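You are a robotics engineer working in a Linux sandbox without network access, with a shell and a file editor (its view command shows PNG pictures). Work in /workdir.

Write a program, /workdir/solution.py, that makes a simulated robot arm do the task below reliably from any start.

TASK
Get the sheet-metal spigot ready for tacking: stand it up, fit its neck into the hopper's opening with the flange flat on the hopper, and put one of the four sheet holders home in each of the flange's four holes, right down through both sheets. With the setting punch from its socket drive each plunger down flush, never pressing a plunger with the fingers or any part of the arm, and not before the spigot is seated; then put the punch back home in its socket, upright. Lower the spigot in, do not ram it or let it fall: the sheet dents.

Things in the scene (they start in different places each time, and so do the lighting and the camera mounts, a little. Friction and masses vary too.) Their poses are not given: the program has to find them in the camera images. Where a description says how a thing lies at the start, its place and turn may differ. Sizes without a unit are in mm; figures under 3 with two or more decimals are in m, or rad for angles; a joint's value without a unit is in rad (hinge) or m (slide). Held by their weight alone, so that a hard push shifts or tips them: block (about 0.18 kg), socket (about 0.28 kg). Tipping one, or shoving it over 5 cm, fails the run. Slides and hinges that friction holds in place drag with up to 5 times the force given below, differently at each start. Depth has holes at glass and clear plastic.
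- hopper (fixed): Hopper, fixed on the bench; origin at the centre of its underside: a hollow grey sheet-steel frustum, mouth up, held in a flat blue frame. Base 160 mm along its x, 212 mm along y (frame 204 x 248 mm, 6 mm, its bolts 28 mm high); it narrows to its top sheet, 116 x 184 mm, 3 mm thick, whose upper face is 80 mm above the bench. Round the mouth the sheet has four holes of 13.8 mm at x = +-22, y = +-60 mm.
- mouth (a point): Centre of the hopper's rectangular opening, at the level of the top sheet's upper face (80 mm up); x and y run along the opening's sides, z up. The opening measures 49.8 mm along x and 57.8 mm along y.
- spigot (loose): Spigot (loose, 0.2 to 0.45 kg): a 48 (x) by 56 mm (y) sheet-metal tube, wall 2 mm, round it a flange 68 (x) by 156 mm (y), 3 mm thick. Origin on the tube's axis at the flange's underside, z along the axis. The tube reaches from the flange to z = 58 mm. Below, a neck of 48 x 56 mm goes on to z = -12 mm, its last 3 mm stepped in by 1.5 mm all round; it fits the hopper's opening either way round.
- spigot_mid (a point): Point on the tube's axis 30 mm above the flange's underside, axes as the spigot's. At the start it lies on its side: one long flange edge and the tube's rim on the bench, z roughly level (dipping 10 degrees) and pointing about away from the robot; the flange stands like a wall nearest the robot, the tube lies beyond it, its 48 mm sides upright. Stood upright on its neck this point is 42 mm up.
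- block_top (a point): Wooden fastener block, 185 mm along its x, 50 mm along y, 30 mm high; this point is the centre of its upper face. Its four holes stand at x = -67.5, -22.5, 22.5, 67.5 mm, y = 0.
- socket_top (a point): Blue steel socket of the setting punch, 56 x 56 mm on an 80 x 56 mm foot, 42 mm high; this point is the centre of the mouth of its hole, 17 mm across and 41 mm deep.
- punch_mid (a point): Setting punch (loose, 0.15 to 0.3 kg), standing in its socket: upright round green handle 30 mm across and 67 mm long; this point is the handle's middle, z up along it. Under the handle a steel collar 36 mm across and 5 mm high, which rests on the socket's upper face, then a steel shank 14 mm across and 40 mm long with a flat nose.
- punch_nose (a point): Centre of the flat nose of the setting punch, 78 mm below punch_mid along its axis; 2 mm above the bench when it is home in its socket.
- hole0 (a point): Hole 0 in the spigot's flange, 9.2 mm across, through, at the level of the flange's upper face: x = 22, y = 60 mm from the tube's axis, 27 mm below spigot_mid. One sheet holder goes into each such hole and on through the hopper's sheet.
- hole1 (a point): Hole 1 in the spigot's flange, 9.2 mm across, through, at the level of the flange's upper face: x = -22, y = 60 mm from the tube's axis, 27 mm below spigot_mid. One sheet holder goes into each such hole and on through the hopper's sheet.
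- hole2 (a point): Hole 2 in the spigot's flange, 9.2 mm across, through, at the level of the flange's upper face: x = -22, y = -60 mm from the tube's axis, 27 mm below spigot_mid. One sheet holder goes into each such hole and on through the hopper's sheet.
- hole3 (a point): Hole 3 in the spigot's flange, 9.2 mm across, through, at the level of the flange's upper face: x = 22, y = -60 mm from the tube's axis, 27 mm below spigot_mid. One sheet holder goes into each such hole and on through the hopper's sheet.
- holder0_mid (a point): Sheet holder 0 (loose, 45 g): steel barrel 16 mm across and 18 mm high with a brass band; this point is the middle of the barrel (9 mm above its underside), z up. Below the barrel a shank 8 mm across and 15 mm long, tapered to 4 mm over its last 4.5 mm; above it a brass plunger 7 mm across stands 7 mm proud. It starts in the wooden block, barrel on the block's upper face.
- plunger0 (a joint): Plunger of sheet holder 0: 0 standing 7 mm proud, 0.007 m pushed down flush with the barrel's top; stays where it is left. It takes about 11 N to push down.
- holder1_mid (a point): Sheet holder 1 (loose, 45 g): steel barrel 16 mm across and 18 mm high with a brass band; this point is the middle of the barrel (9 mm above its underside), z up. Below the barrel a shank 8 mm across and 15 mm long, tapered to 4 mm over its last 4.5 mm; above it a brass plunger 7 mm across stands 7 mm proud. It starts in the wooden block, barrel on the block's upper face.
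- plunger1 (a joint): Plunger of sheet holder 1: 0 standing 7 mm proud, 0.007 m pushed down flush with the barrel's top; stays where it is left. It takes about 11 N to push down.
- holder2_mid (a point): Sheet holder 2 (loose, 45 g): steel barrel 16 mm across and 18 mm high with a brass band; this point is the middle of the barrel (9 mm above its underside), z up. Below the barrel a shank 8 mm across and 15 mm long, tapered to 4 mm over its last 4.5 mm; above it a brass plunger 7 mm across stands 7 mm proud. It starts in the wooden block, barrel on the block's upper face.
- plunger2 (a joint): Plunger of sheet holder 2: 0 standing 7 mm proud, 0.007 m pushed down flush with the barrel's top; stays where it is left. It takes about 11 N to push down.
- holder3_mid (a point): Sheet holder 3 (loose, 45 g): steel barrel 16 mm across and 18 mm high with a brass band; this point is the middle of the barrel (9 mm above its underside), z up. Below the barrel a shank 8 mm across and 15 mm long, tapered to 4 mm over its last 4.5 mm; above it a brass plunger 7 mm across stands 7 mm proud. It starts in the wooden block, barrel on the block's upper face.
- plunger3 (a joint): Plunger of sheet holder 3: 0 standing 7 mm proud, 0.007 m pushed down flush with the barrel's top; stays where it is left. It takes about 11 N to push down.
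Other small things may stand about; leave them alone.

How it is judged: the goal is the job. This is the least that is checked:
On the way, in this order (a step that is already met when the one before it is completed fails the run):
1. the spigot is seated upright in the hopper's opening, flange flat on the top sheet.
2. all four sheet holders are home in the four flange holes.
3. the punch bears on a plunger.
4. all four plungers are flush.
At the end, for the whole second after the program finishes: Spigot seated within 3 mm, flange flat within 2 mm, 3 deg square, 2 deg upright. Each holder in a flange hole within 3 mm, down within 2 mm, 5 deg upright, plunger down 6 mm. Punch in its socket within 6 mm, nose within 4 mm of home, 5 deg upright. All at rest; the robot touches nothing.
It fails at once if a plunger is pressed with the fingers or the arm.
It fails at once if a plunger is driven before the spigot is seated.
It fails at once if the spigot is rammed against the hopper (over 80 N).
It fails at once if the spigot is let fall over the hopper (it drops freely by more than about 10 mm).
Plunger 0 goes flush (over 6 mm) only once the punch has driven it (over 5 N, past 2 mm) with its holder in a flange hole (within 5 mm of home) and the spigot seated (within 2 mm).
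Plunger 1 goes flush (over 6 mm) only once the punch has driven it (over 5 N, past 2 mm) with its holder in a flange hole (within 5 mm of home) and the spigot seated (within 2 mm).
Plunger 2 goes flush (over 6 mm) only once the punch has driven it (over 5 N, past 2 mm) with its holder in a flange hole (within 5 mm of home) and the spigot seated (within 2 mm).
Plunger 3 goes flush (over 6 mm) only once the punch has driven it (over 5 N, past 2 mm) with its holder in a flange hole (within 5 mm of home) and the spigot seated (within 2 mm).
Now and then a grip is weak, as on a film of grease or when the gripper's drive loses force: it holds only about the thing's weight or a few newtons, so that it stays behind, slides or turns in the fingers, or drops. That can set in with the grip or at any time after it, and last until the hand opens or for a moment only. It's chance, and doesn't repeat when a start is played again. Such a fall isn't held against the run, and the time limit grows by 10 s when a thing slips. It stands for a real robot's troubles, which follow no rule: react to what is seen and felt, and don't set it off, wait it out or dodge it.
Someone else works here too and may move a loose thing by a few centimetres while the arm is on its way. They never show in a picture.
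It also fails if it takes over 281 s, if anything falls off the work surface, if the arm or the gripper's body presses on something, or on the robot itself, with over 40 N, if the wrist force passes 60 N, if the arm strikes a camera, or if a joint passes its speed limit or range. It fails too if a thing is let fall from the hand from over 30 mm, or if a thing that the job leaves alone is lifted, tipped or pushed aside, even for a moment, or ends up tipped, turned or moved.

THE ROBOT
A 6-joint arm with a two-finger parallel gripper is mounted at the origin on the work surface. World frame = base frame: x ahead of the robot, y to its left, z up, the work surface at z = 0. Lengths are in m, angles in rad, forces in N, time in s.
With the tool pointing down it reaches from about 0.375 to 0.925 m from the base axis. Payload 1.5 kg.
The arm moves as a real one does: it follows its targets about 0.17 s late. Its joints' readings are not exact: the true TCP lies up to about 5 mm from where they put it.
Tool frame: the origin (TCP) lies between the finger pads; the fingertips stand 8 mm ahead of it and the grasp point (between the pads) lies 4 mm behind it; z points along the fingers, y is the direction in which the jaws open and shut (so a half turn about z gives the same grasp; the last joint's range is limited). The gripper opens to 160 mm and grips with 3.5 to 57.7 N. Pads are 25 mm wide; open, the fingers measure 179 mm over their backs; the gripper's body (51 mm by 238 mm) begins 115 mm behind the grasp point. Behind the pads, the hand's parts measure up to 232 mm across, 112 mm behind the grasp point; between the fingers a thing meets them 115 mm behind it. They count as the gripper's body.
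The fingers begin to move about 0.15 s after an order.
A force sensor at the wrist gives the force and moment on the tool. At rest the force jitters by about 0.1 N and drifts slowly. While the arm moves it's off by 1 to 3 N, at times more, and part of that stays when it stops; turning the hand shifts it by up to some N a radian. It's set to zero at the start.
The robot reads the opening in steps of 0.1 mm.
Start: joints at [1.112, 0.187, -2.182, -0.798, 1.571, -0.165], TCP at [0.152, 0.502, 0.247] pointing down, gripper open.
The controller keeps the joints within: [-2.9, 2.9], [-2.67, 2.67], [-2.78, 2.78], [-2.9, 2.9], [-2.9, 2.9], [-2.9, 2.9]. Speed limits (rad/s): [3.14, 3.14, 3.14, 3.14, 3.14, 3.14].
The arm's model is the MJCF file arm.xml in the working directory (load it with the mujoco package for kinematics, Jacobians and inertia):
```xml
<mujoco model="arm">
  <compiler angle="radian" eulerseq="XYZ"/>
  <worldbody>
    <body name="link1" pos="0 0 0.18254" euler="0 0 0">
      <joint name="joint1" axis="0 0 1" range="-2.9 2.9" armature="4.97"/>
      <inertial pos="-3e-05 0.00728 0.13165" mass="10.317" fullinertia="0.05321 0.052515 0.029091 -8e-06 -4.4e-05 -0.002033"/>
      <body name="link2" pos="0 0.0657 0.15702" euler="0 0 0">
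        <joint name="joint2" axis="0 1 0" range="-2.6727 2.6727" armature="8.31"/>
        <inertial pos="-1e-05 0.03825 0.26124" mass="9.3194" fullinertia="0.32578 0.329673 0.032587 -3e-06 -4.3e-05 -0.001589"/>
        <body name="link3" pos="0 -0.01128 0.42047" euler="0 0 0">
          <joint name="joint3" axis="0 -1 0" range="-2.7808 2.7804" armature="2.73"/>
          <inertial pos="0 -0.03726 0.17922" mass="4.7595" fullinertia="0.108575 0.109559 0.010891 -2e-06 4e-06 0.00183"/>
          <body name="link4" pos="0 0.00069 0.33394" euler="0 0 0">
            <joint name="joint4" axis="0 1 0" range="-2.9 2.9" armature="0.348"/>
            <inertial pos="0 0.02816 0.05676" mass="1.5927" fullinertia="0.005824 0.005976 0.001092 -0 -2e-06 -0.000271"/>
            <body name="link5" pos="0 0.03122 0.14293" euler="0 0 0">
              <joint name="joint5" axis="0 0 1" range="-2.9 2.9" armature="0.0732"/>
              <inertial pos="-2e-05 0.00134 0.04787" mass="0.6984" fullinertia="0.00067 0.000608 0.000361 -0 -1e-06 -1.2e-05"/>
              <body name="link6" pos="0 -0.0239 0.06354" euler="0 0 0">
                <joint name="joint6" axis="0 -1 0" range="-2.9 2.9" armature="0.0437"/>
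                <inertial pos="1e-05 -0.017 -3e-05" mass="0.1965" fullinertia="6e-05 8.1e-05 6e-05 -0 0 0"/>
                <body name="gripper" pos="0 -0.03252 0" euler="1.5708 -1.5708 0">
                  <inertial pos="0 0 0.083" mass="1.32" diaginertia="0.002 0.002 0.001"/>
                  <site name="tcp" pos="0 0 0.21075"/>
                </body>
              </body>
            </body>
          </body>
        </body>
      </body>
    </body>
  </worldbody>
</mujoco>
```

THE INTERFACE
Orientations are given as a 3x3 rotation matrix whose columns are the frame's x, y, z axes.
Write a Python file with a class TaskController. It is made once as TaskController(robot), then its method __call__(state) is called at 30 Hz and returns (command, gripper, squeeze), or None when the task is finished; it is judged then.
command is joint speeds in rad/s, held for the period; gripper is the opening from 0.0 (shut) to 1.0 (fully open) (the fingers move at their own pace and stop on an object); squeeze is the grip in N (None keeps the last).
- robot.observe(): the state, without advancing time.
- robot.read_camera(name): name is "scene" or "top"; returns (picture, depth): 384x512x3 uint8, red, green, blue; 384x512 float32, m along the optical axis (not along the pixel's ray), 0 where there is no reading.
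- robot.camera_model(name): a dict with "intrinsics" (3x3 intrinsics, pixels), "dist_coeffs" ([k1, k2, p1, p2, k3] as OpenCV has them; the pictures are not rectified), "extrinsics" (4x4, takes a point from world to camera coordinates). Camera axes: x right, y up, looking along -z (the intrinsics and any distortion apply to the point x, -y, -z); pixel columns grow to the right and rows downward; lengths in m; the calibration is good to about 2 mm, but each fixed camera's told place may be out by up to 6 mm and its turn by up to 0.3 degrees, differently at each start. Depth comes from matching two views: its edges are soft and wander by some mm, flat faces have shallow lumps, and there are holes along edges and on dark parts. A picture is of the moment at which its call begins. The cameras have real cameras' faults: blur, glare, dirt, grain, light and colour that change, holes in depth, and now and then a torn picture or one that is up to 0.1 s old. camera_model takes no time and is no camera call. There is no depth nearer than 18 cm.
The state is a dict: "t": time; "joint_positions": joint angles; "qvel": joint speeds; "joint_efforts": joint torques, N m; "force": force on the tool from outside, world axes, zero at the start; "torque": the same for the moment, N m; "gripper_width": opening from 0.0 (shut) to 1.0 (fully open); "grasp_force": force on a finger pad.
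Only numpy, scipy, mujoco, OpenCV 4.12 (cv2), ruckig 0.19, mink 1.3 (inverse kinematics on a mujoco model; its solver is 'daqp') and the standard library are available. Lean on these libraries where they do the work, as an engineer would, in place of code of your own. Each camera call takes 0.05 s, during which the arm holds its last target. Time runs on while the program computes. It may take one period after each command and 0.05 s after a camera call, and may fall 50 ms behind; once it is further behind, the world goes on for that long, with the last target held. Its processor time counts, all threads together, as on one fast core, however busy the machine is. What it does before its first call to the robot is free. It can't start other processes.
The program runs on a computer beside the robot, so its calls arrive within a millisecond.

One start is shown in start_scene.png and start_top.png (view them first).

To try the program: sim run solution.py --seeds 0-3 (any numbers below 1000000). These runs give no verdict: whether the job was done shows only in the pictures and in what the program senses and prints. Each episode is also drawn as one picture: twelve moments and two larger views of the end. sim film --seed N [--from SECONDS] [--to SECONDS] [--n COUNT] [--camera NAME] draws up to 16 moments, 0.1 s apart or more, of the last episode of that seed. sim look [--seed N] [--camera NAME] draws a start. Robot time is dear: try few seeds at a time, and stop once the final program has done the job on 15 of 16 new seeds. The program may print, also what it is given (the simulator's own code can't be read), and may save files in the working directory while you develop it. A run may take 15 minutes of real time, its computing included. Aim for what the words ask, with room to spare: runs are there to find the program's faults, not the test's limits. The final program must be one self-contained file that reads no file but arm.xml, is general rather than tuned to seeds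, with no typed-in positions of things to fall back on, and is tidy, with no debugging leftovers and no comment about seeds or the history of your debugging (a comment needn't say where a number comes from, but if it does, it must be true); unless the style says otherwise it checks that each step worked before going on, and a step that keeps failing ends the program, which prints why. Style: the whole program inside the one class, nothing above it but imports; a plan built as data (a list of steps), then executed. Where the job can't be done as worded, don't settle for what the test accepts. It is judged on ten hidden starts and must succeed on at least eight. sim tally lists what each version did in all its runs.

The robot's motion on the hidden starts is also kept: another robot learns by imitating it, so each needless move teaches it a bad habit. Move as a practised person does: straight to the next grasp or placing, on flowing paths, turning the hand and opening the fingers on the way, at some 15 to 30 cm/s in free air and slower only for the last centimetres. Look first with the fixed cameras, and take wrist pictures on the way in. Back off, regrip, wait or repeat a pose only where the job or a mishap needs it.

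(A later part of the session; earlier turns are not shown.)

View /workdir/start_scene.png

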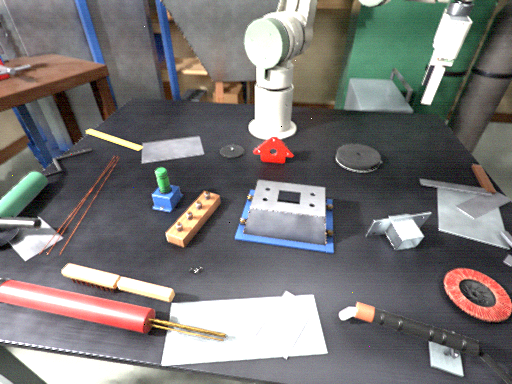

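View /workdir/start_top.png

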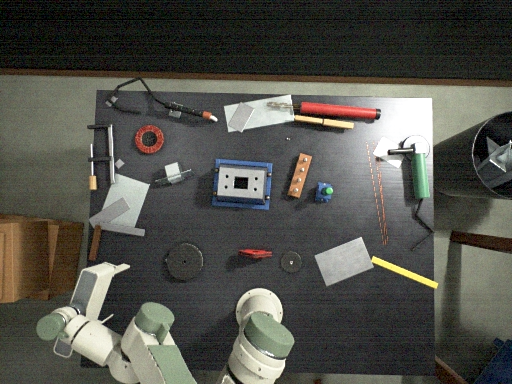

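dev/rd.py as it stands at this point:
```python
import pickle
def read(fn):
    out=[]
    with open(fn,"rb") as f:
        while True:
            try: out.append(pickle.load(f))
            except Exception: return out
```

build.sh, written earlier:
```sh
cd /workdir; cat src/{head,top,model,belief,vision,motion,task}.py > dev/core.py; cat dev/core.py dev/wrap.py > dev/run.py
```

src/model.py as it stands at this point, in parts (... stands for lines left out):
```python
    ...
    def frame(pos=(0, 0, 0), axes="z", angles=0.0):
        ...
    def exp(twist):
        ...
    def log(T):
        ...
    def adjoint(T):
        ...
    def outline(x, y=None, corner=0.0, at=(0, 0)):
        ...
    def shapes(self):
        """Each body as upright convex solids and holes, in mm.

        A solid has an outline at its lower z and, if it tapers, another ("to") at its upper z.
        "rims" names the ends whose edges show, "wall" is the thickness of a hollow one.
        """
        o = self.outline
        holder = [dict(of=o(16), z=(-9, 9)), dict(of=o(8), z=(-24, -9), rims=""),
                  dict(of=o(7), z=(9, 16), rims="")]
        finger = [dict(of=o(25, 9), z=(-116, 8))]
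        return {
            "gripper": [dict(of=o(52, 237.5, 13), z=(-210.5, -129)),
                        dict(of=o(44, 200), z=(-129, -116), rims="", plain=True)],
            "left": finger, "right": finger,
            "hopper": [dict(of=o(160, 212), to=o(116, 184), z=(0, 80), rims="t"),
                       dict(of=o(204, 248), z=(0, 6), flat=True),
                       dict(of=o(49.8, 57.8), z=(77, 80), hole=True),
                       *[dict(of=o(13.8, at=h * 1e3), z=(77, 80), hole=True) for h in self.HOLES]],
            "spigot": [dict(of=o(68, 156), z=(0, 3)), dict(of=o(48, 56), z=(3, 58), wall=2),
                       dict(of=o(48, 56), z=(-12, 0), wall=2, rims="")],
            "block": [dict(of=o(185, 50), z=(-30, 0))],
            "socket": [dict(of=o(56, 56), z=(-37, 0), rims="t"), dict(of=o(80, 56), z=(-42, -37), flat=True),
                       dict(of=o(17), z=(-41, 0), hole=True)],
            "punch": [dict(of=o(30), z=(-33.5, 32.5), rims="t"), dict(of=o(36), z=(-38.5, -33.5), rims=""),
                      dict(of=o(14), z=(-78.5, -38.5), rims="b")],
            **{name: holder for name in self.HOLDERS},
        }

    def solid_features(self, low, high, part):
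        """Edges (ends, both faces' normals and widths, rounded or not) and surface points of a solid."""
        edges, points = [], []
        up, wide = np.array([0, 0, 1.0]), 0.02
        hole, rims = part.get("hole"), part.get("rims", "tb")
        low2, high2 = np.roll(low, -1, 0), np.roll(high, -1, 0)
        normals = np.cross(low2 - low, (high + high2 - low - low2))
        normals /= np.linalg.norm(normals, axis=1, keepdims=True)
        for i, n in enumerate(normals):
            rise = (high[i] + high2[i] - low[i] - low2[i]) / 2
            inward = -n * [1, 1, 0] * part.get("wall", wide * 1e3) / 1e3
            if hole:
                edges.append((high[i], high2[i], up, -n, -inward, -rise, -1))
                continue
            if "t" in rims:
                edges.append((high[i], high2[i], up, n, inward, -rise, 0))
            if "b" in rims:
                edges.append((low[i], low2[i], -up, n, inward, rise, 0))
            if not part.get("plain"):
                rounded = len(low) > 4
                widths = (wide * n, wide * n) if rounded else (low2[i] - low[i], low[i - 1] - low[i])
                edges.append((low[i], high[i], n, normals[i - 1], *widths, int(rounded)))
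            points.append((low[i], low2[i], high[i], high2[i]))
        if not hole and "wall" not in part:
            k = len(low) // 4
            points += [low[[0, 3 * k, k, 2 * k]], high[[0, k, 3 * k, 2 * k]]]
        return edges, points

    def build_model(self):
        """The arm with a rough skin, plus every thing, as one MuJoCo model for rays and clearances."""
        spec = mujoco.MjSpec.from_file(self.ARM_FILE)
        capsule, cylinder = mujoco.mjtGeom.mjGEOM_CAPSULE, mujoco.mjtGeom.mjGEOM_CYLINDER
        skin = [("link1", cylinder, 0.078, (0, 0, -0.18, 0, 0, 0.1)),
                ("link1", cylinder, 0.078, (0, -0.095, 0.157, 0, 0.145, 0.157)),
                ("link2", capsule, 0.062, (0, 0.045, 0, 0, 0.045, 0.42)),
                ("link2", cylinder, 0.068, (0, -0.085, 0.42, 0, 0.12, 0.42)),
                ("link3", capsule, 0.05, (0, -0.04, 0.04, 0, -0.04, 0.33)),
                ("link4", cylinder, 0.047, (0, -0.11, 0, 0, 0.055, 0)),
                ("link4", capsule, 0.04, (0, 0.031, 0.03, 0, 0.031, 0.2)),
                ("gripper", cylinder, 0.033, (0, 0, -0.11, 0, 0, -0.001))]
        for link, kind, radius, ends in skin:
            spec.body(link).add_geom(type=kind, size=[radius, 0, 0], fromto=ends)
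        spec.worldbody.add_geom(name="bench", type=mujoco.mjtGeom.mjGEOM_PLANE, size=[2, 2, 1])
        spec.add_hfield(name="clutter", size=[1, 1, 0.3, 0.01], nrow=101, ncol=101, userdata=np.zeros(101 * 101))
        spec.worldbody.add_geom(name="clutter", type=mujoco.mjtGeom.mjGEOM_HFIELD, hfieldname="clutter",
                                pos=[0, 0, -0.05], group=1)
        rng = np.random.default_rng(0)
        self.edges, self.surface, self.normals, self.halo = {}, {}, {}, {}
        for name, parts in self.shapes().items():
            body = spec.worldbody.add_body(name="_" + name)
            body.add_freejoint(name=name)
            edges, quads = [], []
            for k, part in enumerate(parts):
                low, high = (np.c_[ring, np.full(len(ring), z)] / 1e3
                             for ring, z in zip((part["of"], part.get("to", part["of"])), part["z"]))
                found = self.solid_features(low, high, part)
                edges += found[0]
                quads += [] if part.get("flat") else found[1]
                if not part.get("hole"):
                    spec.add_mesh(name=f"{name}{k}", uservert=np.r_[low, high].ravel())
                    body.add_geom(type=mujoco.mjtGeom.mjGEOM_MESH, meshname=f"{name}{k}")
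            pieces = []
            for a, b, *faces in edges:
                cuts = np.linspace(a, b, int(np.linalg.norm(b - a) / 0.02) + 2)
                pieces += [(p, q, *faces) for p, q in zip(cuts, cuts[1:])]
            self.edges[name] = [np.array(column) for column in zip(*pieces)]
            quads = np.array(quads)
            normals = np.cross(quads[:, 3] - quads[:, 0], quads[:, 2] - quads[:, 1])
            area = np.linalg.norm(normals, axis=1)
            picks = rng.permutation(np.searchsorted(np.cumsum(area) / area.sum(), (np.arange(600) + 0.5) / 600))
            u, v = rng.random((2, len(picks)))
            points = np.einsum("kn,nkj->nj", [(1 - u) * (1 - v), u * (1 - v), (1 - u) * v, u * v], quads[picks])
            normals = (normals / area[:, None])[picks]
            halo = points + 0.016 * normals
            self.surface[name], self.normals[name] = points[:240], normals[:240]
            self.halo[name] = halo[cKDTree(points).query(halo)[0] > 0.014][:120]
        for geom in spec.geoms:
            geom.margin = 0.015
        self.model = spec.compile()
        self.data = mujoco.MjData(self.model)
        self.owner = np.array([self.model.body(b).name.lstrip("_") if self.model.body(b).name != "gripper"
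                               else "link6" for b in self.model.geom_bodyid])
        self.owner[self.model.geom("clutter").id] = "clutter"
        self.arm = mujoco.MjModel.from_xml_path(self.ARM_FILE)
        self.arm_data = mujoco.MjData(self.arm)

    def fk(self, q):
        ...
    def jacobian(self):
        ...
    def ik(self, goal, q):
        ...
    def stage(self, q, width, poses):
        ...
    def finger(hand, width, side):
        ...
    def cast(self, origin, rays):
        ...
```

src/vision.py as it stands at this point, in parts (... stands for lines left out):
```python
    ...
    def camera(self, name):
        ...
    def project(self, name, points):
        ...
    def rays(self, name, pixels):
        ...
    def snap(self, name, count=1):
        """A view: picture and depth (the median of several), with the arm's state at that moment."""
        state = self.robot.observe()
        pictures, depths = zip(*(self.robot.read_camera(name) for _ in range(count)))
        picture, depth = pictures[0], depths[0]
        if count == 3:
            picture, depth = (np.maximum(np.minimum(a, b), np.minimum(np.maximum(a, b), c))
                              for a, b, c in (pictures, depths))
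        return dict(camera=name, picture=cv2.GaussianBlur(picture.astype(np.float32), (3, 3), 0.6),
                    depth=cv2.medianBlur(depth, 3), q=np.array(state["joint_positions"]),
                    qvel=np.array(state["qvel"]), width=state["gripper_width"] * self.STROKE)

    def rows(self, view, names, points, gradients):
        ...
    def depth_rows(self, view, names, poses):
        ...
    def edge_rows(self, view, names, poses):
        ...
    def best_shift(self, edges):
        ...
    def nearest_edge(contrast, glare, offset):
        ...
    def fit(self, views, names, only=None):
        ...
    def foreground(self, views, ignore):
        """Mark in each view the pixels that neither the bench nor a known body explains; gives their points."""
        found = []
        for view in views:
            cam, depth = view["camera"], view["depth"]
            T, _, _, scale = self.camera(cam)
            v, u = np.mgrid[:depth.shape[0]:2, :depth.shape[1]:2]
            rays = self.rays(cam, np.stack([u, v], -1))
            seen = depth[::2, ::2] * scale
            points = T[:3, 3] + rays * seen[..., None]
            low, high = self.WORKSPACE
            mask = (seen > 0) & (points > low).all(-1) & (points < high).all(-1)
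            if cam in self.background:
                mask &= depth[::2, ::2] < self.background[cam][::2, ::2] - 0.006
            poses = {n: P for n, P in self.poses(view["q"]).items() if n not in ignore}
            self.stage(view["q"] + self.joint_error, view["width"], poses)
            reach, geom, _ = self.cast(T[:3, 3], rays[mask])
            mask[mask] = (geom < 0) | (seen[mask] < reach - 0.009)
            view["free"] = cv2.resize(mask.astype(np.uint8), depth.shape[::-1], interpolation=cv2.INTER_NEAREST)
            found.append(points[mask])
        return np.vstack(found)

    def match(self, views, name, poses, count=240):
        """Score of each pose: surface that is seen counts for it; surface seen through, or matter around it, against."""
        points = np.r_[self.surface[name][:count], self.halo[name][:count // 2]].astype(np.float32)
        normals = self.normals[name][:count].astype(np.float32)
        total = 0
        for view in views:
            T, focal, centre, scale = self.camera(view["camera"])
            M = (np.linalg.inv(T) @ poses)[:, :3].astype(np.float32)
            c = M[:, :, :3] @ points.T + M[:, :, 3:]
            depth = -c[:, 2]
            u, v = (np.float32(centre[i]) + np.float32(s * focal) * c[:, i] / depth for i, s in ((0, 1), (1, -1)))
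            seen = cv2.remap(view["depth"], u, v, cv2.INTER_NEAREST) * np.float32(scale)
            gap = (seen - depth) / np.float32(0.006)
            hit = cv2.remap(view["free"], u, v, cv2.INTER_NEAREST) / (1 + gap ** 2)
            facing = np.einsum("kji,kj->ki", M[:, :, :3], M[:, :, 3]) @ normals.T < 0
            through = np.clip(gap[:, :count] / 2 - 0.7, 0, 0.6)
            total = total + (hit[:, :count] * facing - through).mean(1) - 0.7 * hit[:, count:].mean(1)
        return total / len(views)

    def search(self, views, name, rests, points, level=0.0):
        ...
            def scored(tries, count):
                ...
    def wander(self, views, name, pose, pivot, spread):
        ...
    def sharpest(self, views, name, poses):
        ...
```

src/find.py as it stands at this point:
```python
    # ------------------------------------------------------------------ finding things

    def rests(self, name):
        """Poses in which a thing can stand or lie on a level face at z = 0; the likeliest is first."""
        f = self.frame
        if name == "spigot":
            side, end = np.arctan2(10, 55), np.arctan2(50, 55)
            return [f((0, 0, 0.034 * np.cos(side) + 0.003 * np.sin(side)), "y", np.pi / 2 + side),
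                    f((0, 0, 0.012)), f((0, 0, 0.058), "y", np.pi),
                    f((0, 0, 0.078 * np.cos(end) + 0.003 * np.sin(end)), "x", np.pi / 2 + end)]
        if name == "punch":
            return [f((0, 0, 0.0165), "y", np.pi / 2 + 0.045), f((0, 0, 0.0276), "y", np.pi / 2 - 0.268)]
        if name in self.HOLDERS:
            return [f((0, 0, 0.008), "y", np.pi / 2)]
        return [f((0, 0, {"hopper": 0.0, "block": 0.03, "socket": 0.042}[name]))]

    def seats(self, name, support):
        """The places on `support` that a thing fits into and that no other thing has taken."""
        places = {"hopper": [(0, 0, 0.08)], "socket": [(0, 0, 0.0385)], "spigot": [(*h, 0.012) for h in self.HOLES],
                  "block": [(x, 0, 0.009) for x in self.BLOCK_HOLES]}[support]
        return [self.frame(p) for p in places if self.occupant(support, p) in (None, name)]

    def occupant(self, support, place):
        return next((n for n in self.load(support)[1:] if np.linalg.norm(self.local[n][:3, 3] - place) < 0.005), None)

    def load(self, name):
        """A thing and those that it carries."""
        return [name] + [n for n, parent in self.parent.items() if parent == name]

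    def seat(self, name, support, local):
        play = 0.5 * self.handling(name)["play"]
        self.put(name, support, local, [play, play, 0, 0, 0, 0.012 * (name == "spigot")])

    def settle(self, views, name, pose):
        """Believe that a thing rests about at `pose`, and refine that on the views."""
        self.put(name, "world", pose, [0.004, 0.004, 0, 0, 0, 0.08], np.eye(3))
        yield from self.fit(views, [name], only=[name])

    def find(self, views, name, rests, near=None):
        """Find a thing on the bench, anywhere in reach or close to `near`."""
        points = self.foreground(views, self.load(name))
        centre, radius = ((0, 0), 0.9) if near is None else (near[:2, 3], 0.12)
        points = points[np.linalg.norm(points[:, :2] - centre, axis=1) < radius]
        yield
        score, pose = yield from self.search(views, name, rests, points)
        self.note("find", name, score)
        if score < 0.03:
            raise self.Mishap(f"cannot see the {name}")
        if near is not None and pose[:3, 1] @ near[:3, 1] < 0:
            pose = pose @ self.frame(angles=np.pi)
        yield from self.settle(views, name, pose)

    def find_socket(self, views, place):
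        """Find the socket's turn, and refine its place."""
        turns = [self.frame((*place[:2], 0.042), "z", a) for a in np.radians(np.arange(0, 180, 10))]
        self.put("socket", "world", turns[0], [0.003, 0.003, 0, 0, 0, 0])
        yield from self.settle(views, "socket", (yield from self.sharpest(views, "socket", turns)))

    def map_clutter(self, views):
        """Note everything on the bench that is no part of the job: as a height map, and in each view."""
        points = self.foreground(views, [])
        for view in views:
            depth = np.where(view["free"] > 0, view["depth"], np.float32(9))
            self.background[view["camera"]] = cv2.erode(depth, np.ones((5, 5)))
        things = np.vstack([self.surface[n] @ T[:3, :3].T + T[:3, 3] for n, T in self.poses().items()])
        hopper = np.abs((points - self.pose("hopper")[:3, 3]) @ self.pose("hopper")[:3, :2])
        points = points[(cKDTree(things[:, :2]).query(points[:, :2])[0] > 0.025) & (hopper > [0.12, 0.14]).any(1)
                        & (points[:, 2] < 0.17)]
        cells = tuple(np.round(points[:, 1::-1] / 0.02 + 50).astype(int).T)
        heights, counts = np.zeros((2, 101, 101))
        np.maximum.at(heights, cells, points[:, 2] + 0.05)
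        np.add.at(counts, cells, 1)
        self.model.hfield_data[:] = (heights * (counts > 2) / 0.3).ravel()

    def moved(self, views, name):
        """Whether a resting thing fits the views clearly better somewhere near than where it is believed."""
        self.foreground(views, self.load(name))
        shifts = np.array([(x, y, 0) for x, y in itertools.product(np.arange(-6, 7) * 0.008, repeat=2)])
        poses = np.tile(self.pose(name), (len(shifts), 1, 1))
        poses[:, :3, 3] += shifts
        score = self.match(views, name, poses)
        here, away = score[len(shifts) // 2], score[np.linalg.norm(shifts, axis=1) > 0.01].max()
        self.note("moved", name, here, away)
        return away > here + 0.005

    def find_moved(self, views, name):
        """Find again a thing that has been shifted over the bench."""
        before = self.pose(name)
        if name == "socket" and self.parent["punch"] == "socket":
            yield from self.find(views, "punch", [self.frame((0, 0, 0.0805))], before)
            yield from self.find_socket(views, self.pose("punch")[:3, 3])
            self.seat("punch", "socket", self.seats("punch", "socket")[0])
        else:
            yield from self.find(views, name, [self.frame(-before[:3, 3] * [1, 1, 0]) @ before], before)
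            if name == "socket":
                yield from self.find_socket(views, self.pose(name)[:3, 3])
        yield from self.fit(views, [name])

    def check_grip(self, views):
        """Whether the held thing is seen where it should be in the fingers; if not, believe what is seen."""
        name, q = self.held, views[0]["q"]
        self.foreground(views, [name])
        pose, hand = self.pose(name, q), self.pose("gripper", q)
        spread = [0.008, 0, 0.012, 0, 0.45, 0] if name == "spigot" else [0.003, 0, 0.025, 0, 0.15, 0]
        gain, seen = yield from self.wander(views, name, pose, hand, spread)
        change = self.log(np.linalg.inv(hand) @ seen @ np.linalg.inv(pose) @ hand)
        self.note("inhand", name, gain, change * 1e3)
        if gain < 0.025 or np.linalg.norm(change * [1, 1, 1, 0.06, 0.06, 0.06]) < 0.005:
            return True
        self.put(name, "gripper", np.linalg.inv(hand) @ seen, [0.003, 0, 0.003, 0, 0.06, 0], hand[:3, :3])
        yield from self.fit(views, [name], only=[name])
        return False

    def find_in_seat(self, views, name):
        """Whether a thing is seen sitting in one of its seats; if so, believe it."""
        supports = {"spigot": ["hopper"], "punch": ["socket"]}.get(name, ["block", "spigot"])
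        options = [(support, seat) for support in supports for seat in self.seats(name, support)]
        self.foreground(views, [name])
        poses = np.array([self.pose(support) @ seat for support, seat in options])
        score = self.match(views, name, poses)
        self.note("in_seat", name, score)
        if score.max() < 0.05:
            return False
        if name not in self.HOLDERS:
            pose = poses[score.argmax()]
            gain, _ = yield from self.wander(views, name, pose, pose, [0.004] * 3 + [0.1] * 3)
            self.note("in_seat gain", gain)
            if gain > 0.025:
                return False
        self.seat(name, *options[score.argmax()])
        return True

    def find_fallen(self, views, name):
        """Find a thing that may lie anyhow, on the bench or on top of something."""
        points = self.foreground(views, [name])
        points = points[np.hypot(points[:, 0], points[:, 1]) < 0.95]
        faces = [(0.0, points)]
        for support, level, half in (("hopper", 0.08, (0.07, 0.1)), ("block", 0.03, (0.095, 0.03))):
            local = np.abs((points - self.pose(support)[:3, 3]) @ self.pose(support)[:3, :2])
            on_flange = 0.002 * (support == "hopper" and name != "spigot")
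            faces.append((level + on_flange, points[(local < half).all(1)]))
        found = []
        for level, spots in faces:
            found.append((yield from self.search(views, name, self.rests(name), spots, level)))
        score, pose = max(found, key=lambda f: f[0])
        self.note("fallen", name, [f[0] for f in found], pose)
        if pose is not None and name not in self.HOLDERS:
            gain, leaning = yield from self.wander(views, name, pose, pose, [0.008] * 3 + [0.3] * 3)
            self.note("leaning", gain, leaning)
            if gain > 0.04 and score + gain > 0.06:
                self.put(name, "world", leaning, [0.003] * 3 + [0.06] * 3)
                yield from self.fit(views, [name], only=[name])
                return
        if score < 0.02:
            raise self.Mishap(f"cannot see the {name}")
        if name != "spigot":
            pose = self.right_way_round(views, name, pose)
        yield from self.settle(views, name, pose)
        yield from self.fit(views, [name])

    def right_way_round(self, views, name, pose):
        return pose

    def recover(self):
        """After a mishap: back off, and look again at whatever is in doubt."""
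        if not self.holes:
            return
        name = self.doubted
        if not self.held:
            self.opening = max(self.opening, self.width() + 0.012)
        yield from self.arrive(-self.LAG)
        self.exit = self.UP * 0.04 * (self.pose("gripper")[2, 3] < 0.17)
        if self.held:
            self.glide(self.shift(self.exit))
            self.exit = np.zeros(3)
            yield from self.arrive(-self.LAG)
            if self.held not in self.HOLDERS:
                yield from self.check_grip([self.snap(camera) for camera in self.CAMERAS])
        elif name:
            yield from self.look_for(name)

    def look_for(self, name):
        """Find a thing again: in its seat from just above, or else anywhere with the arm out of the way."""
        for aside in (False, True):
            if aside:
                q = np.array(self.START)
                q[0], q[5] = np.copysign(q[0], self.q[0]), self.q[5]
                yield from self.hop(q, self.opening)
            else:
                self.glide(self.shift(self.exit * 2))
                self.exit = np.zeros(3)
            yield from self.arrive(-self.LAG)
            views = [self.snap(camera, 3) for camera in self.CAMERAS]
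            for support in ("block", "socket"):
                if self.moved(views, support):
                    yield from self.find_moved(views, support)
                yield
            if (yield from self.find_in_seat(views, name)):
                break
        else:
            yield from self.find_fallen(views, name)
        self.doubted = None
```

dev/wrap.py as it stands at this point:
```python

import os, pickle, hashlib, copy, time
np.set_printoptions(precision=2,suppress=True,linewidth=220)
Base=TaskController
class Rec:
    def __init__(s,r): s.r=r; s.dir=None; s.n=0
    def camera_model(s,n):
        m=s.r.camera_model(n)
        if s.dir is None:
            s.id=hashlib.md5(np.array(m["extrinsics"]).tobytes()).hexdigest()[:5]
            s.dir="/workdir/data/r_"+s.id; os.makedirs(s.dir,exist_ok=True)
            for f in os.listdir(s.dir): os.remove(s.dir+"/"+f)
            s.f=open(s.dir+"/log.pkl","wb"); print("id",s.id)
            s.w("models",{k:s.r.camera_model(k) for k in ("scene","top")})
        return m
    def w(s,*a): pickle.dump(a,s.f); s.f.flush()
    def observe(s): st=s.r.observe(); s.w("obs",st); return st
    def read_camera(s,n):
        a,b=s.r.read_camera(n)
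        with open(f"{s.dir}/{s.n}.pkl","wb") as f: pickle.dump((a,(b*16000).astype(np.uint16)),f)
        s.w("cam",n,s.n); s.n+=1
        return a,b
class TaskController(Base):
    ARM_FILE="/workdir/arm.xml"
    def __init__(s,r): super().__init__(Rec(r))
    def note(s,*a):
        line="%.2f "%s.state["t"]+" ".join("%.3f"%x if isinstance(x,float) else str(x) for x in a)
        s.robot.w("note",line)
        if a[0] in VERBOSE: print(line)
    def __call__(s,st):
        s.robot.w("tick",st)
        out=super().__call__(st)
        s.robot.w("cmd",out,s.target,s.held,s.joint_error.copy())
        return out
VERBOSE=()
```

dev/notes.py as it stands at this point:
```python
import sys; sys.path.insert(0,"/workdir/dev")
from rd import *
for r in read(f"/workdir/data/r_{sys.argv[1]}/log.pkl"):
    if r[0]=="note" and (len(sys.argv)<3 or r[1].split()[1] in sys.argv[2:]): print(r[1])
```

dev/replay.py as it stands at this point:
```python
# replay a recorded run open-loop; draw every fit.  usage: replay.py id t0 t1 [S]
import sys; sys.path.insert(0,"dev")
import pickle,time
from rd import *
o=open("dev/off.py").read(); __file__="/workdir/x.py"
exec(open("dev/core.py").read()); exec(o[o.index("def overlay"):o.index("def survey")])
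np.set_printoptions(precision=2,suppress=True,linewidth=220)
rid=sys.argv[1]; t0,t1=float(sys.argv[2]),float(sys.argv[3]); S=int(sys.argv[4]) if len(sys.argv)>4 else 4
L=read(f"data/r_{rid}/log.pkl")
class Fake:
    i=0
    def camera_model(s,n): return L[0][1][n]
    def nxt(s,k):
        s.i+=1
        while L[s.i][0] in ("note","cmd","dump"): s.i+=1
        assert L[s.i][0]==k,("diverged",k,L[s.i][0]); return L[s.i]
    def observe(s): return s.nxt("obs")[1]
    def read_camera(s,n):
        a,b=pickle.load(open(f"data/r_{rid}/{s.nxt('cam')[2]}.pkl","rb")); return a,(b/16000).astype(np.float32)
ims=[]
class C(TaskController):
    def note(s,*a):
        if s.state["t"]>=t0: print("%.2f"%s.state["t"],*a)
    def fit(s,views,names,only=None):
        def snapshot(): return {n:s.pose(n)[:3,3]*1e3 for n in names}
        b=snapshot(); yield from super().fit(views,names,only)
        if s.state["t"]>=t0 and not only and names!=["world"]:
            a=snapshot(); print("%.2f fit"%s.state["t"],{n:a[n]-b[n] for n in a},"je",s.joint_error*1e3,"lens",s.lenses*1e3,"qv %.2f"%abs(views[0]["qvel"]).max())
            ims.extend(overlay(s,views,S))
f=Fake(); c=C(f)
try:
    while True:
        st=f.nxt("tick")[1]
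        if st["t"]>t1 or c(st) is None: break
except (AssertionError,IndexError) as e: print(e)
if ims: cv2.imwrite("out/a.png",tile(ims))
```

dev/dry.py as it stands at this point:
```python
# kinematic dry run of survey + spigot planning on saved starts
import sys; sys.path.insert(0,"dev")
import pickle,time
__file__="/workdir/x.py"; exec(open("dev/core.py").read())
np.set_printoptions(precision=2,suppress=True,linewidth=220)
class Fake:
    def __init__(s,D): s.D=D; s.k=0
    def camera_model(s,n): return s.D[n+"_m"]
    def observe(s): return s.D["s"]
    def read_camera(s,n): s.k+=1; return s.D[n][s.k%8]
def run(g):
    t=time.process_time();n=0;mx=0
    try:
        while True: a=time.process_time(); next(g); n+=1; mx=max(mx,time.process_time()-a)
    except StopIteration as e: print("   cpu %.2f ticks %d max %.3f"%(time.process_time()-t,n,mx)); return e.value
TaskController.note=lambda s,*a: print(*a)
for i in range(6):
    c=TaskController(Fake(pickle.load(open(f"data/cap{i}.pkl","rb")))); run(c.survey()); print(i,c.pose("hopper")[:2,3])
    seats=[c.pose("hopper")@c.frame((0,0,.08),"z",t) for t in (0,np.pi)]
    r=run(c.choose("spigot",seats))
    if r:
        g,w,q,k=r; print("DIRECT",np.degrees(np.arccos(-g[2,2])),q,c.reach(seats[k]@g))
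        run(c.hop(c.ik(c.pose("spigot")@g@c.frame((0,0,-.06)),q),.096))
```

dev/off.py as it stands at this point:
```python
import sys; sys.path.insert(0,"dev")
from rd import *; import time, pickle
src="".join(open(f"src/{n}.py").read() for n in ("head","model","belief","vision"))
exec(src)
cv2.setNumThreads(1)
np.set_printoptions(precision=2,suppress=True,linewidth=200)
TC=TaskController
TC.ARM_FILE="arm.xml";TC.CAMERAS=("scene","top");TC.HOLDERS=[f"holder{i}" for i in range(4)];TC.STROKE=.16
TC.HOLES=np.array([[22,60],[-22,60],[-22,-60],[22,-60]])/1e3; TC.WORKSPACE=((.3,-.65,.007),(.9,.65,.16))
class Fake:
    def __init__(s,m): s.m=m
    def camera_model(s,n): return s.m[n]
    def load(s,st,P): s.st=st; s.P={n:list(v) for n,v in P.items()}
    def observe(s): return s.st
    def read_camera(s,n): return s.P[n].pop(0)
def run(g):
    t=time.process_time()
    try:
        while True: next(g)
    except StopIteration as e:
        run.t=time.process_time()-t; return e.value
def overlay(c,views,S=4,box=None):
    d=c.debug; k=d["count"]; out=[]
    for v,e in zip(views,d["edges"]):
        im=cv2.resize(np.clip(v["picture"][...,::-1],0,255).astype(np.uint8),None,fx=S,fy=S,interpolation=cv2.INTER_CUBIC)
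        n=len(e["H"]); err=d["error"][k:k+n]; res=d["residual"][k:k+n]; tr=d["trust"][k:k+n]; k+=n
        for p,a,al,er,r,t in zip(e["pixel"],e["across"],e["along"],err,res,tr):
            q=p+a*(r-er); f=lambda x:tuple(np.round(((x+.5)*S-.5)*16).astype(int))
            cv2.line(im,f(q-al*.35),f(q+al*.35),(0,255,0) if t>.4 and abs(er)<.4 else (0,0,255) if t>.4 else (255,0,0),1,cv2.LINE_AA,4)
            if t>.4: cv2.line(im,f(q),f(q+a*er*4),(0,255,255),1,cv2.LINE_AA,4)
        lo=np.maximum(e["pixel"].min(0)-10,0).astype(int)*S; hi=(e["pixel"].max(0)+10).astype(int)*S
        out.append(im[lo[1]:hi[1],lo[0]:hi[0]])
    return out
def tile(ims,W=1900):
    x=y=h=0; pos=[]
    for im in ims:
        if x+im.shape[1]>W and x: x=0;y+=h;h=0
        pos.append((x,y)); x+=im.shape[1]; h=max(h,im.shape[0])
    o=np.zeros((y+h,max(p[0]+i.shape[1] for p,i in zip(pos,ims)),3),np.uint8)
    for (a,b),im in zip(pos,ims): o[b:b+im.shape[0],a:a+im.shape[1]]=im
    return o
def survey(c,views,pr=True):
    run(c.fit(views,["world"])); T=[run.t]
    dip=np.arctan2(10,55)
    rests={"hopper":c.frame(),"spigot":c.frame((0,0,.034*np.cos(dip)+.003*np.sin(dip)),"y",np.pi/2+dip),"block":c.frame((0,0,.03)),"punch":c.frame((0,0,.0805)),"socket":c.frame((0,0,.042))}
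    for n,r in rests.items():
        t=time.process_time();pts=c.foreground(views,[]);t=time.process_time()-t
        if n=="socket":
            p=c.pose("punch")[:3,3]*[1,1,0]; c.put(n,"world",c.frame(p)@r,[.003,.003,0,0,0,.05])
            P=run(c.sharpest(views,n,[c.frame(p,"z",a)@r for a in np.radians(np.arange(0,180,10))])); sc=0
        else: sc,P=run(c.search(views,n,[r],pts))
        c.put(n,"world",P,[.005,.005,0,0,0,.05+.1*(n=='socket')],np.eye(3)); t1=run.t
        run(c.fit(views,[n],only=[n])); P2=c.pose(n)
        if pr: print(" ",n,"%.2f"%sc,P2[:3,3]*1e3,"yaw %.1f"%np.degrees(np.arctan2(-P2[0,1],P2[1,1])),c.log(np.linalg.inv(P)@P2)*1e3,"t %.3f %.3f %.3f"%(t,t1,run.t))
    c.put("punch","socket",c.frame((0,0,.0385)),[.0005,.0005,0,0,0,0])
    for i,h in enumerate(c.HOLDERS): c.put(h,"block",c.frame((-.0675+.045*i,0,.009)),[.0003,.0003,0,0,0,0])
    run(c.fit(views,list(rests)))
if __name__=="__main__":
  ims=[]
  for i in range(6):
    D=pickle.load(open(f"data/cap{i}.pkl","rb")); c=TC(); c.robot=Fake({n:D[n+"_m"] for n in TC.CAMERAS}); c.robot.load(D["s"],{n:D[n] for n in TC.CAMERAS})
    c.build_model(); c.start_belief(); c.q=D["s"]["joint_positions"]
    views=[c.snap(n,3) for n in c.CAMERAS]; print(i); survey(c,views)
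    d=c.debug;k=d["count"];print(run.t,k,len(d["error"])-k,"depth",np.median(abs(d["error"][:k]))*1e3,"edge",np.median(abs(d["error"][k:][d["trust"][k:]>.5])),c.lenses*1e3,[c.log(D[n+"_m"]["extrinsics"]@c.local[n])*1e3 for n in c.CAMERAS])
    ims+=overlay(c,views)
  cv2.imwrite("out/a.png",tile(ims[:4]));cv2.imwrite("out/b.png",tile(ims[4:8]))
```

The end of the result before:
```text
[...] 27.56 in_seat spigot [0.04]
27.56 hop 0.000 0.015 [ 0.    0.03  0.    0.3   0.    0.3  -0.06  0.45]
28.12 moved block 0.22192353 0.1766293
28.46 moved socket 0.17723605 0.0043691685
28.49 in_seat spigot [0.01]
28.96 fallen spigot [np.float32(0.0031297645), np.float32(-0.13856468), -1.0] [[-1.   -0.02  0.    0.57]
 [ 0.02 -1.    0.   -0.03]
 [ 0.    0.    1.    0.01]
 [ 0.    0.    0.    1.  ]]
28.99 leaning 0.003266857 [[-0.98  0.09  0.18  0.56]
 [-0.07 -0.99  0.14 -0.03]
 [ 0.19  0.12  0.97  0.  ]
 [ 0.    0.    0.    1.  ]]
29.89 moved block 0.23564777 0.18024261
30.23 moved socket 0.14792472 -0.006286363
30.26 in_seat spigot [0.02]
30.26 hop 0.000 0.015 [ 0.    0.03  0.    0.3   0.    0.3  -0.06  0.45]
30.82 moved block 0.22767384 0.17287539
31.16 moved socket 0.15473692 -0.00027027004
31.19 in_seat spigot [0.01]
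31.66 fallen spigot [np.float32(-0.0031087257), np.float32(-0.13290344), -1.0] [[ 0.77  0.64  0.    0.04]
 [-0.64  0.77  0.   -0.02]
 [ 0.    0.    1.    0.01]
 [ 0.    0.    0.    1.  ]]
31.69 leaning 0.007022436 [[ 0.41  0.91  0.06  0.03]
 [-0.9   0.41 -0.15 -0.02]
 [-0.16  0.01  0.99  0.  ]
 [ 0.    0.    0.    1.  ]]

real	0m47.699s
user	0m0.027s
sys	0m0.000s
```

```bash
cd /workdir && cat > dev/dbg.py <<'E'
# replay; at each foreground() call in [t0,t1] show picture / mask / seen-minus-model round a thing
import sys; src=open("dev/replay.py").read(); a=src.index("f=Fake()")
exec(src[:a]); thing=sys.argv[5]; half=int(sys.argv[6]) if len(sys.argv)>6 else 45
class C2(TaskController):
    def note(s,*a): pass
    def foreground(s,views,ignore):
        r=super().foreground(views,ignore)
        if s.state["t"]>=t0 and thing in ignore:
            print(s.state["t"])
            for v in views:
                cam=v["camera"]; P=s.stage(v["q"]+s.joint_error,v["width"],s.poses(v["q"]))
                c=np.round(s.project(cam,P[thing][:3,3])[0]).astype(int); h=half if cam=="scene" else half*2//3
                yy,xx=np.mgrid[c[1]-h:c[1]+h,c[0]-h:c[0]+h]; yy=yy.clip(0,383); xx=xx.clip(0,511)
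                reach=s.cast(s.camera(cam)[0][:3,3],s.rays(cam,np.stack([xx,yy],-1)).reshape(-1,3))[0].reshape(xx.shape)
                pic=v["picture"][yy,xx][...,::-1].clip(0,255).astype(np.uint8); m=pic.copy(); m[v["free"][yy,xx]>0]//=np.array([1,3,1],np.uint8)
                d=v["depth"][yy,xx]*s.camera(cam)[3]; e=cv2.applyColorMap(np.clip((d-reach)/.04*255+128,0,255).astype(np.uint8),cv2.COLORMAP_TURBO); e[d==0]=0
                ims.extend(cv2.resize(x,(310,310),interpolation=cv2.INTER_CUBIC if i==0 else 0) for i,x in enumerate((pic,m,e)))
        return r
C=C2
exec(src[a:])
E
python dev/dbg.py 59e45 10 23.2 4 spigot
```

View /workdir/out/a.png

```text
4.1 s: the spigot has been moved
10.6583
10.9 s, seat the spigot: the spigot has shifted in the fingers
11.9917
12.9583
13.2 s, seat the spigot: the spigot has shifted in the fingers
14.2917
('diverged', 'obs', 'tick')
```

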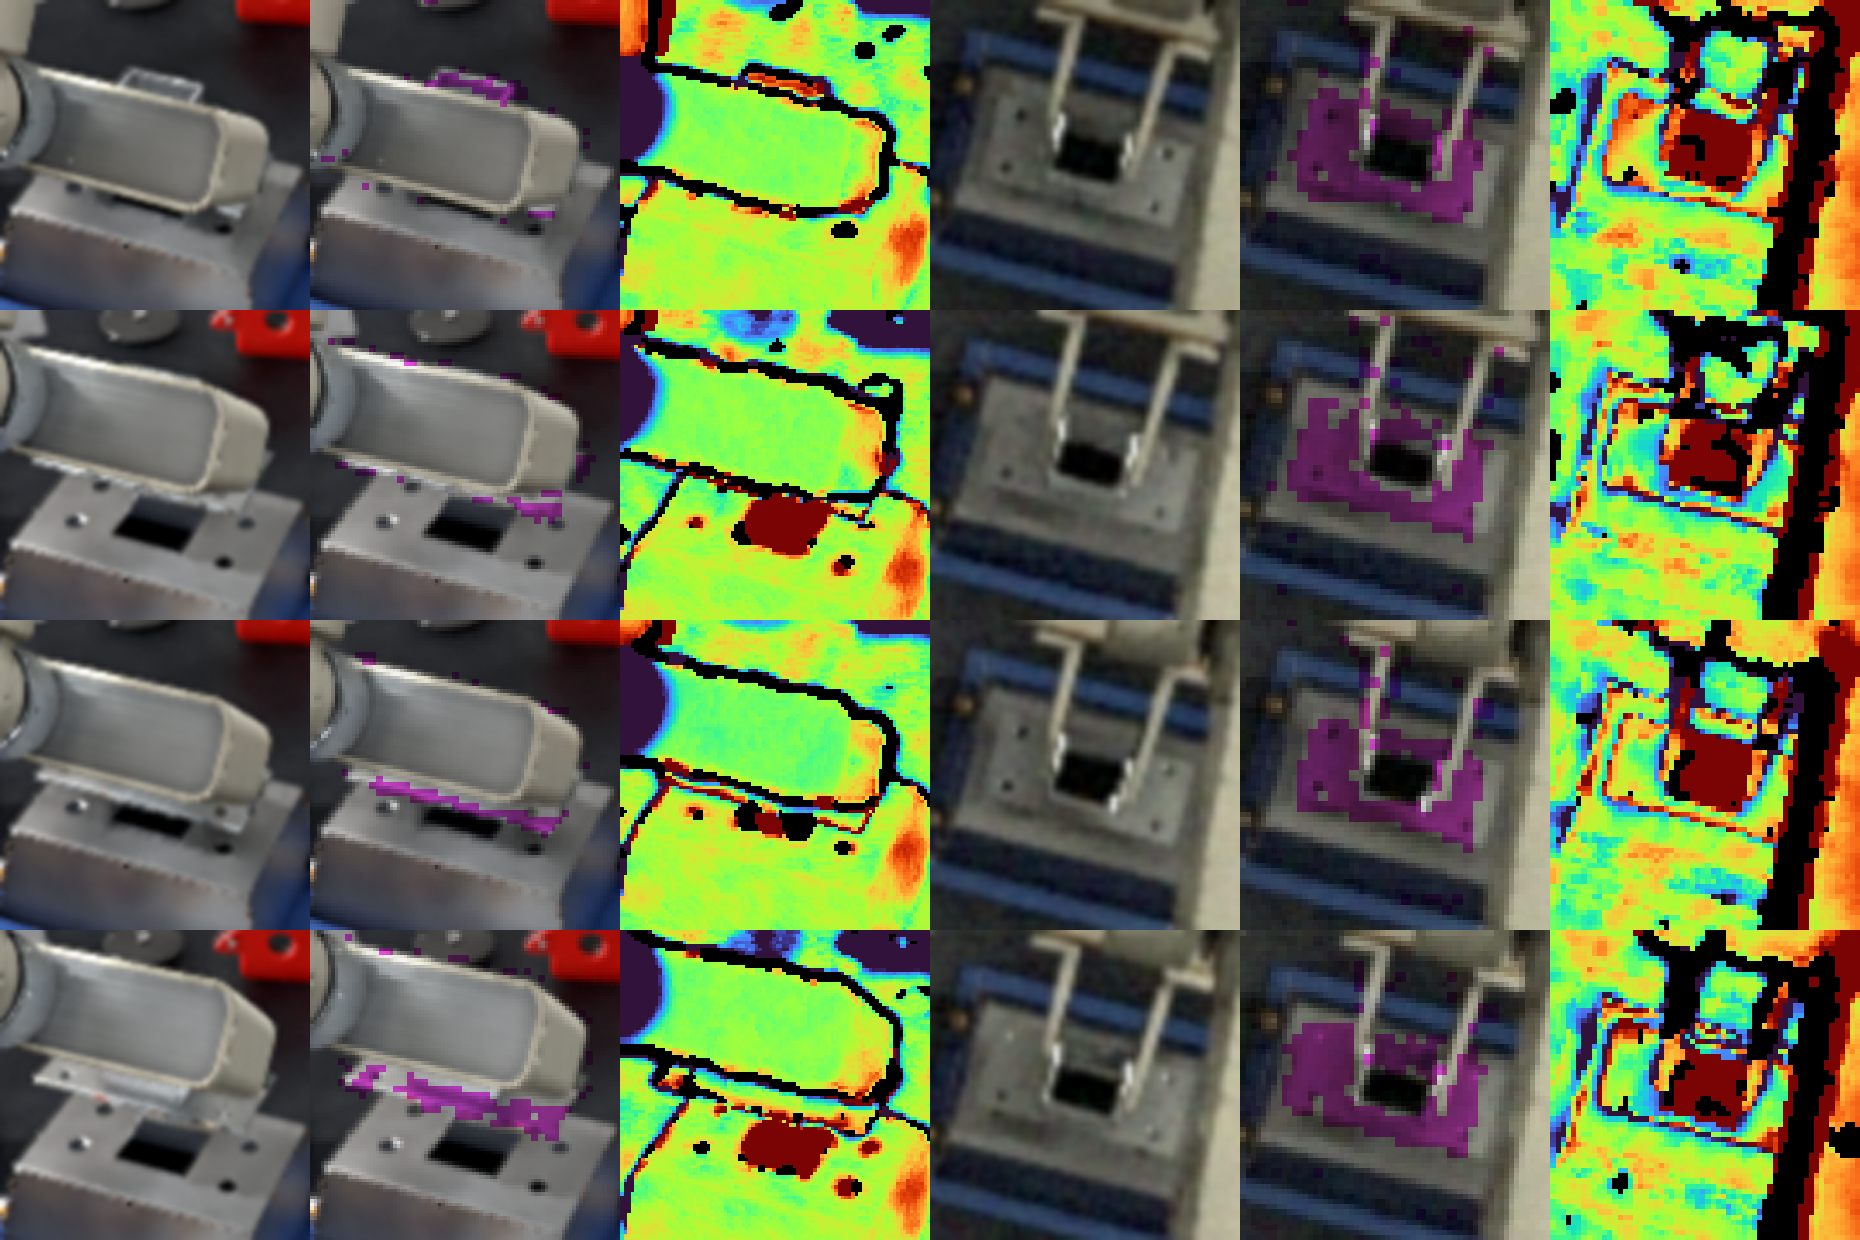

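```bash
cd /workdir && python - <<'E'
s=open("src/model.py").read()
s=s.replace('''            points.append((low[i], low2[i], high[i], high2[i]))
''','''            points.append((low[i], low2[i], high[i], high2[i]))
            if part.get("bore"):
                points.append(np.array([low2[i], low[i], high2[i], high[i]]) + inward)
''')
s=s.replace("z=(3, 58), wall=2)","z=(3, 58), wall=2, bore=True)")
s=s.replace('''            halo = points + 0.016 * normals
''','''            solid = np.ones(len(points), bool)
            for part in parts:
                if part.get("bore") or part.get("hole"):
                    inner = part["of"] - part["of"].mean(0)
                    solid &= (np.abs(points[:, :2] * 1e3 - part["of"].mean(0)) > inner.max(0) - 2.5).any(1)
            points, normals = points[solid], normals[solid]
            halo = points + 0.016 * normals
''')
open("src/model.py","w").write(s)
s=open("src/vision.py").read()
s=s.replace('''        return dict(camera=name, picture=cv2.GaussianBlur(picture.astype(np.float32), (3, 3), 0.6),
                    depth=cv2.medianBlur(depth, 3), q=''','''        depth = cv2.medianBlur(depth, 3)
        return dict(camera=name, picture=cv2.GaussianBlur(picture.astype(np.float32), (3, 3), 0.6),
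                    depth=depth, nearest=cv2.erode(depth, np.ones((3, 3))), q=''')
s=s.replace('''            through = np.clip(gap[:, :count] / 2 - 0.7, 0, 0.6)
''','''            beyond = (cv2.remap(view["nearest"], u, v, cv2.INTER_NEAREST) * np.float32(scale) - depth)[:, :count]
            through = np.clip(beyond / 0.012 - 0.4, 0, 0.6)
''')
s=s.replace('''            found.append(points[mask])
''','''            view["points"] = points
            found.append(points[mask])
''')
open("src/vision.py","w").write(s)
s=open("src/find.py").read()
a=s.index("        for view in views:\n            depth = np.where"); b=s.index("        cells = ")
s=s[:a]+'''        things = np.vstack([self.surface[n] @ T[:3, :3].T + T[:3, 3] for n, T in self.poses().items() if n != "hopper"])
        things = cKDTree(things[:, :2])
        for view in views:
            mask = view["free"][::2, ::2] > 0
            mask[mask] = things.query(view["points"][mask][:, :2])[0] > 0.025
            depth = np.where(mask, view["depth"][::2, ::2], np.float32(9))
            self.background[view["camera"]] = cv2.erode(depth, np.ones((3, 3)))
        hopper = np.abs((points - self.pose("hopper")[:3, 3]) @ self.pose("hopper")[:3, :2])
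        points = points[(things.query(points[:, :2])[0] > 0.025) & (hopper > [0.12, 0.14]).any(1) & (points[:, 2] < 0.17)]
'''+s[b:]
open("src/find.py","w").write(s)
s=open("src/vision.py").read().replace("self.background[cam][::2, ::2]","self.background[cam]");open("src/vision.py","w").write(s)
s=open("dev/wrap.py").read()
s=s.replace('''    def __call__(s,st):''','''    def snap(s,name,count=1):
        n=s.robot.n; v=super().snap(name,count); v["ids"]=list(range(n,s.robot.n)); return v
    def dump(s,kind,views,*a):
        s.robot.w("dump",kind,s.state["t"],[{k:v[k] for k in ("camera","ids","q","qvel","width")} for v in views],a,
                  {k:getattr(s,k) for k in ("local","parent","cov","joint_error","lenses","q","held","held_width","state","holes")})
    def map_clutter(s,views):
        s.dump("clutter",views); super().map_clutter(views)
    def check_grip(s,views):
        s.dump("grip",views,s.held)
        if CFG.get("nogrip"):
            yield; return True
        return (yield from super().check_grip(views))
    def moved(s,views,name): s.dump("moved",views,name); return super().moved(views,name)
    def find_in_seat(s,views,name): s.dump("seat",views,name); return (yield from super().find_in_seat(views,name))
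    def find_fallen(s,views,name): s.dump("fallen",views,name); return (yield from super().find_fallen(views,name))
    def fit(s,views,names,only=None):
        if not only: s.dump("fit",views,names)
        return (yield from super().fit(views,names,only))
    def __call__(s,st):''').replace("VERBOSE=()","VERBOSE=()\nCFG=eval(open('/workdir/dev/cfg.txt').read())")
open("dev/wrap.py","w").write(s)
E
cat > dev/ds.py <<'E'
import sys; sys.path.insert(0,"/workdir/dev")
import pickle,time,copy,glob
from rd import *
o=open("dev/off.py").read()
exec(open("dev/core.py").read()); exec(o[o.index("def run(g)"):o.index("def survey")])
np.set_printoptions(precision=2,suppress=True,linewidth=220)
class Fake:
    def __init__(s,rid): s.rid=rid; s.L=read(f"data/r_{rid}/log.pkl"); s.st=next(r[1] for r in s.L if r[0]=="obs")
    def camera_model(s,n): return s.L[0][1][n]
    def observe(s): return s.st
    def read_camera(s,n):
        a,b=pickle.load(open(f"data/r_{s.rid}/{s.ids.pop(0)}.pkl","rb")); return a,(b/16000).astype(np.float32)
class C(TaskController):
    loud=False
    def note(s,*a):
        s.last=a
        if s.loud: print("   ",*["%.3f"%x if isinstance(x,(float,np.floating)) else x for x in a])
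def cases(rid,kinds):
    f=Fake(rid); c=C(f)
    for r in f.L:
        if r[0]=="dump" and (r[1] in kinds or r[1]=="clutter"):
            def restore(r=r):
                for k,v in copy.deepcopy(r[5]).items(): setattr(c,k,v)
            restore(); views=[]
            for v in r[3]:
                f.ids=list(v["ids"]); w=c.snap(v["camera"],len(f.ids)); w.update(v); views.append(w)
            if r[1]=="clutter": c.map_clutter(views)
            if r[1] in kinds: c.restore=restore; yield c,r[1],r[2],views,r[4]
E
echo "dict(nogrip=1)" > dev/cfg.txt; bash dev/build.sh; rm -rf data/r_*; OMP_NUM_THREADS=1 python - <<'E'
s=open("dev/dry.py").read(); s=s[:s.index("    seats=")]; exec(s)
E
time sim run dev/run.py --seeds 2-5
```

```text
find hopper 0.30454585
find spigot 0.13493773
find block 0.25750828
find punch 0.15864031
   cpu 0.38 ticks 29 max 0.030
0 [0.56 0.07]
find hopper 0.28596404
find spigot 0.13493627
find block 0.27963245
find punch 0.23494254
   cpu 0.48 ticks 29 max 0.046
1 [0.66 0.02]
find hopper 0.2943172
find spigot 0.13011463
find block 0.2719714
find punch 0.18522605
   cpu 0.38 ticks 29 max 0.033
2 [ 0.61 -0.03]
find hopper 0.31548586
find spigot 0.1600542
find block 0.23440748
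find punch 0.17974386
   cpu 0.36 ticks 29 max 0.031
3 [0.46 0.06]
find hopper 0.31225914
find spigot 0.14372878
find block 0.23232003
find punch 0.21814255
   cpu 0.47 ticks 29 max 0.044
4 [0.7  0.09]
find hopper 0.29404595
find spigot 0.11999619
find block 0.2630613
find punch 0.17815252
   cpu 0.58 ticks 29 max 0.053
5 [ 0.71 -0.02]
seed 2: ran (81.63 s, 1.15 s of it while the program computed)
  peaks (forces smoothed over 0.04 s; joint_speed as a share of its limit): {'wrist_N': 18.9, 'joint_speed': 0.6}; upsets: ['spigot was moved 19 mm at 2.8 s']
  printed:
    /workdir/dev/run.py:1349: RuntimeWarning: invalid value encountered in arccos
      self.note("fetched", name, np.degrees(np.arccos(-choice[0][2, 2])), self.q, self.reach(home() @ choice[0]))
    id 59e45
    4.1 s: the spigot has been moved
    59.7 s, drive plunger 1: the hand bumped into something
    64.4 s, drive plunger 2: the hand bumped into something
    69.4 s, drive plunger 3: the hand bumped into something
    74.0 s, put the punch back: the hand bumped into something
    Done in 80.3 s.
seed 3: ran (120.49 s, 1.34 s of it while the program computed)
  peaks (forces smoothed over 0.04 s; joint_speed as a share of its limit): {'wrist_N': 35.78, 'joint_speed': 0.62}; upsets: ['spigot was moved 25 mm at 2.7 s']
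  printed:
    id 357ca
    4.0 s: the spigot has been moved
    32.6 s, put a holder in hole 1: the hand bumped into something
    33.1 s, put a holder in hole 1: the hand bumped into something
    47.3 s, put a holder in hole 1: the holder1 is not home
    52.2 s, put a holder in hole 1: the hand bumped into something
    58.1 s: the block has been moved
    70.3 s, put a holder in hole 2: the holder2 is not home
    73.5 s, put a holder in hole 2: the hand bumped into something
    81.2 s, put a holder in hole 2: the hand bumped into something
    83.0 s, put a holder in hole 2: cannot see the punch
    97.2 s, put a holder in hole 3: the holder3 is not home
    100.7 s, put a holder in hole 3: the hand bumped into something
    109.2 s, put a holder in hole 3: the hand bumped into something
    114.1 s, put a holder in hole 3: cannot get a hold of the holder3
    116.6 s, put a holder in hole 3: cannot get a hold of the holder3
    119.1 s, put a holder in hole 3: cannot get a hold of the holder3
    Stopping: could not put a holder in hole 3 in 6 tries.
seed 4: ran (99.6 s, 1.08 s of it while the program computed)
  peaks (forces smoothed over 0.04 s; joint_speed as a share of its limit): {'wrist_N': 18.1, 'joint_speed': 0.72}
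  printed:
    id 3a5b0
    25.1 s, put a holder in hole 1: the holder0 slipped out of the fingers
    65.1 s, drive plunger 1: the hand bumped into something
    69.8 s, drive plunger 1: the plunger did not run its travel
    85.1 s, drive plunger 1: the plunger did not run its travel
    89.5 s, drive plunger 1: the plunger did not run its travel
    93.9 s, drive plunger 1: the plunger did not run its travel
    98.3 s, drive plunger 1: the plunger did not run its travel
    Stopping: could not drive plunger 1 in 6 tries.
seed 5: ran (48.23 s, 0.4 s of it while the program computed)
  peaks (forces smoothed over 0.04 s; joint_speed as a share of its limit): {'wrist_N': 21.88, 'joint_speed': 0.71}
  printed:
    id c2b2f
    5.9 s, seat the spigot: the spigot slipped out of the fingers
    22.1 s, put a holder in hole 0: the hand bumped into something
    26.8 s, put a holder in hole 0: the holder3 slipped out of the fingers
    41.5 s, put a holder in hole 0: the holder3 is not home
    41.9 s, put a holder in hole 0: cannot get a hold of the holder3
    44.4 s, put a holder in hole 0: cannot get a hold of the holder3
    46.9 s, put a holder in hole 0: cannot get a hold of the holder3
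    Stopping: could not put a holder in hole 0 in 6 tries.
seed 2 drawn, picture: /workdir/pics/film_16_2.png
seed 3 drawn, picture: /workdir/pics/film_16_3.png
seed 4 drawn, picture: /workdir/pics/film_16_4.png
seed 5 drawn, picture: /workdir/pics/film_16_5.png
4 run

real	2m33.517s
user	0m0.031s
sys	0m0.008s
```

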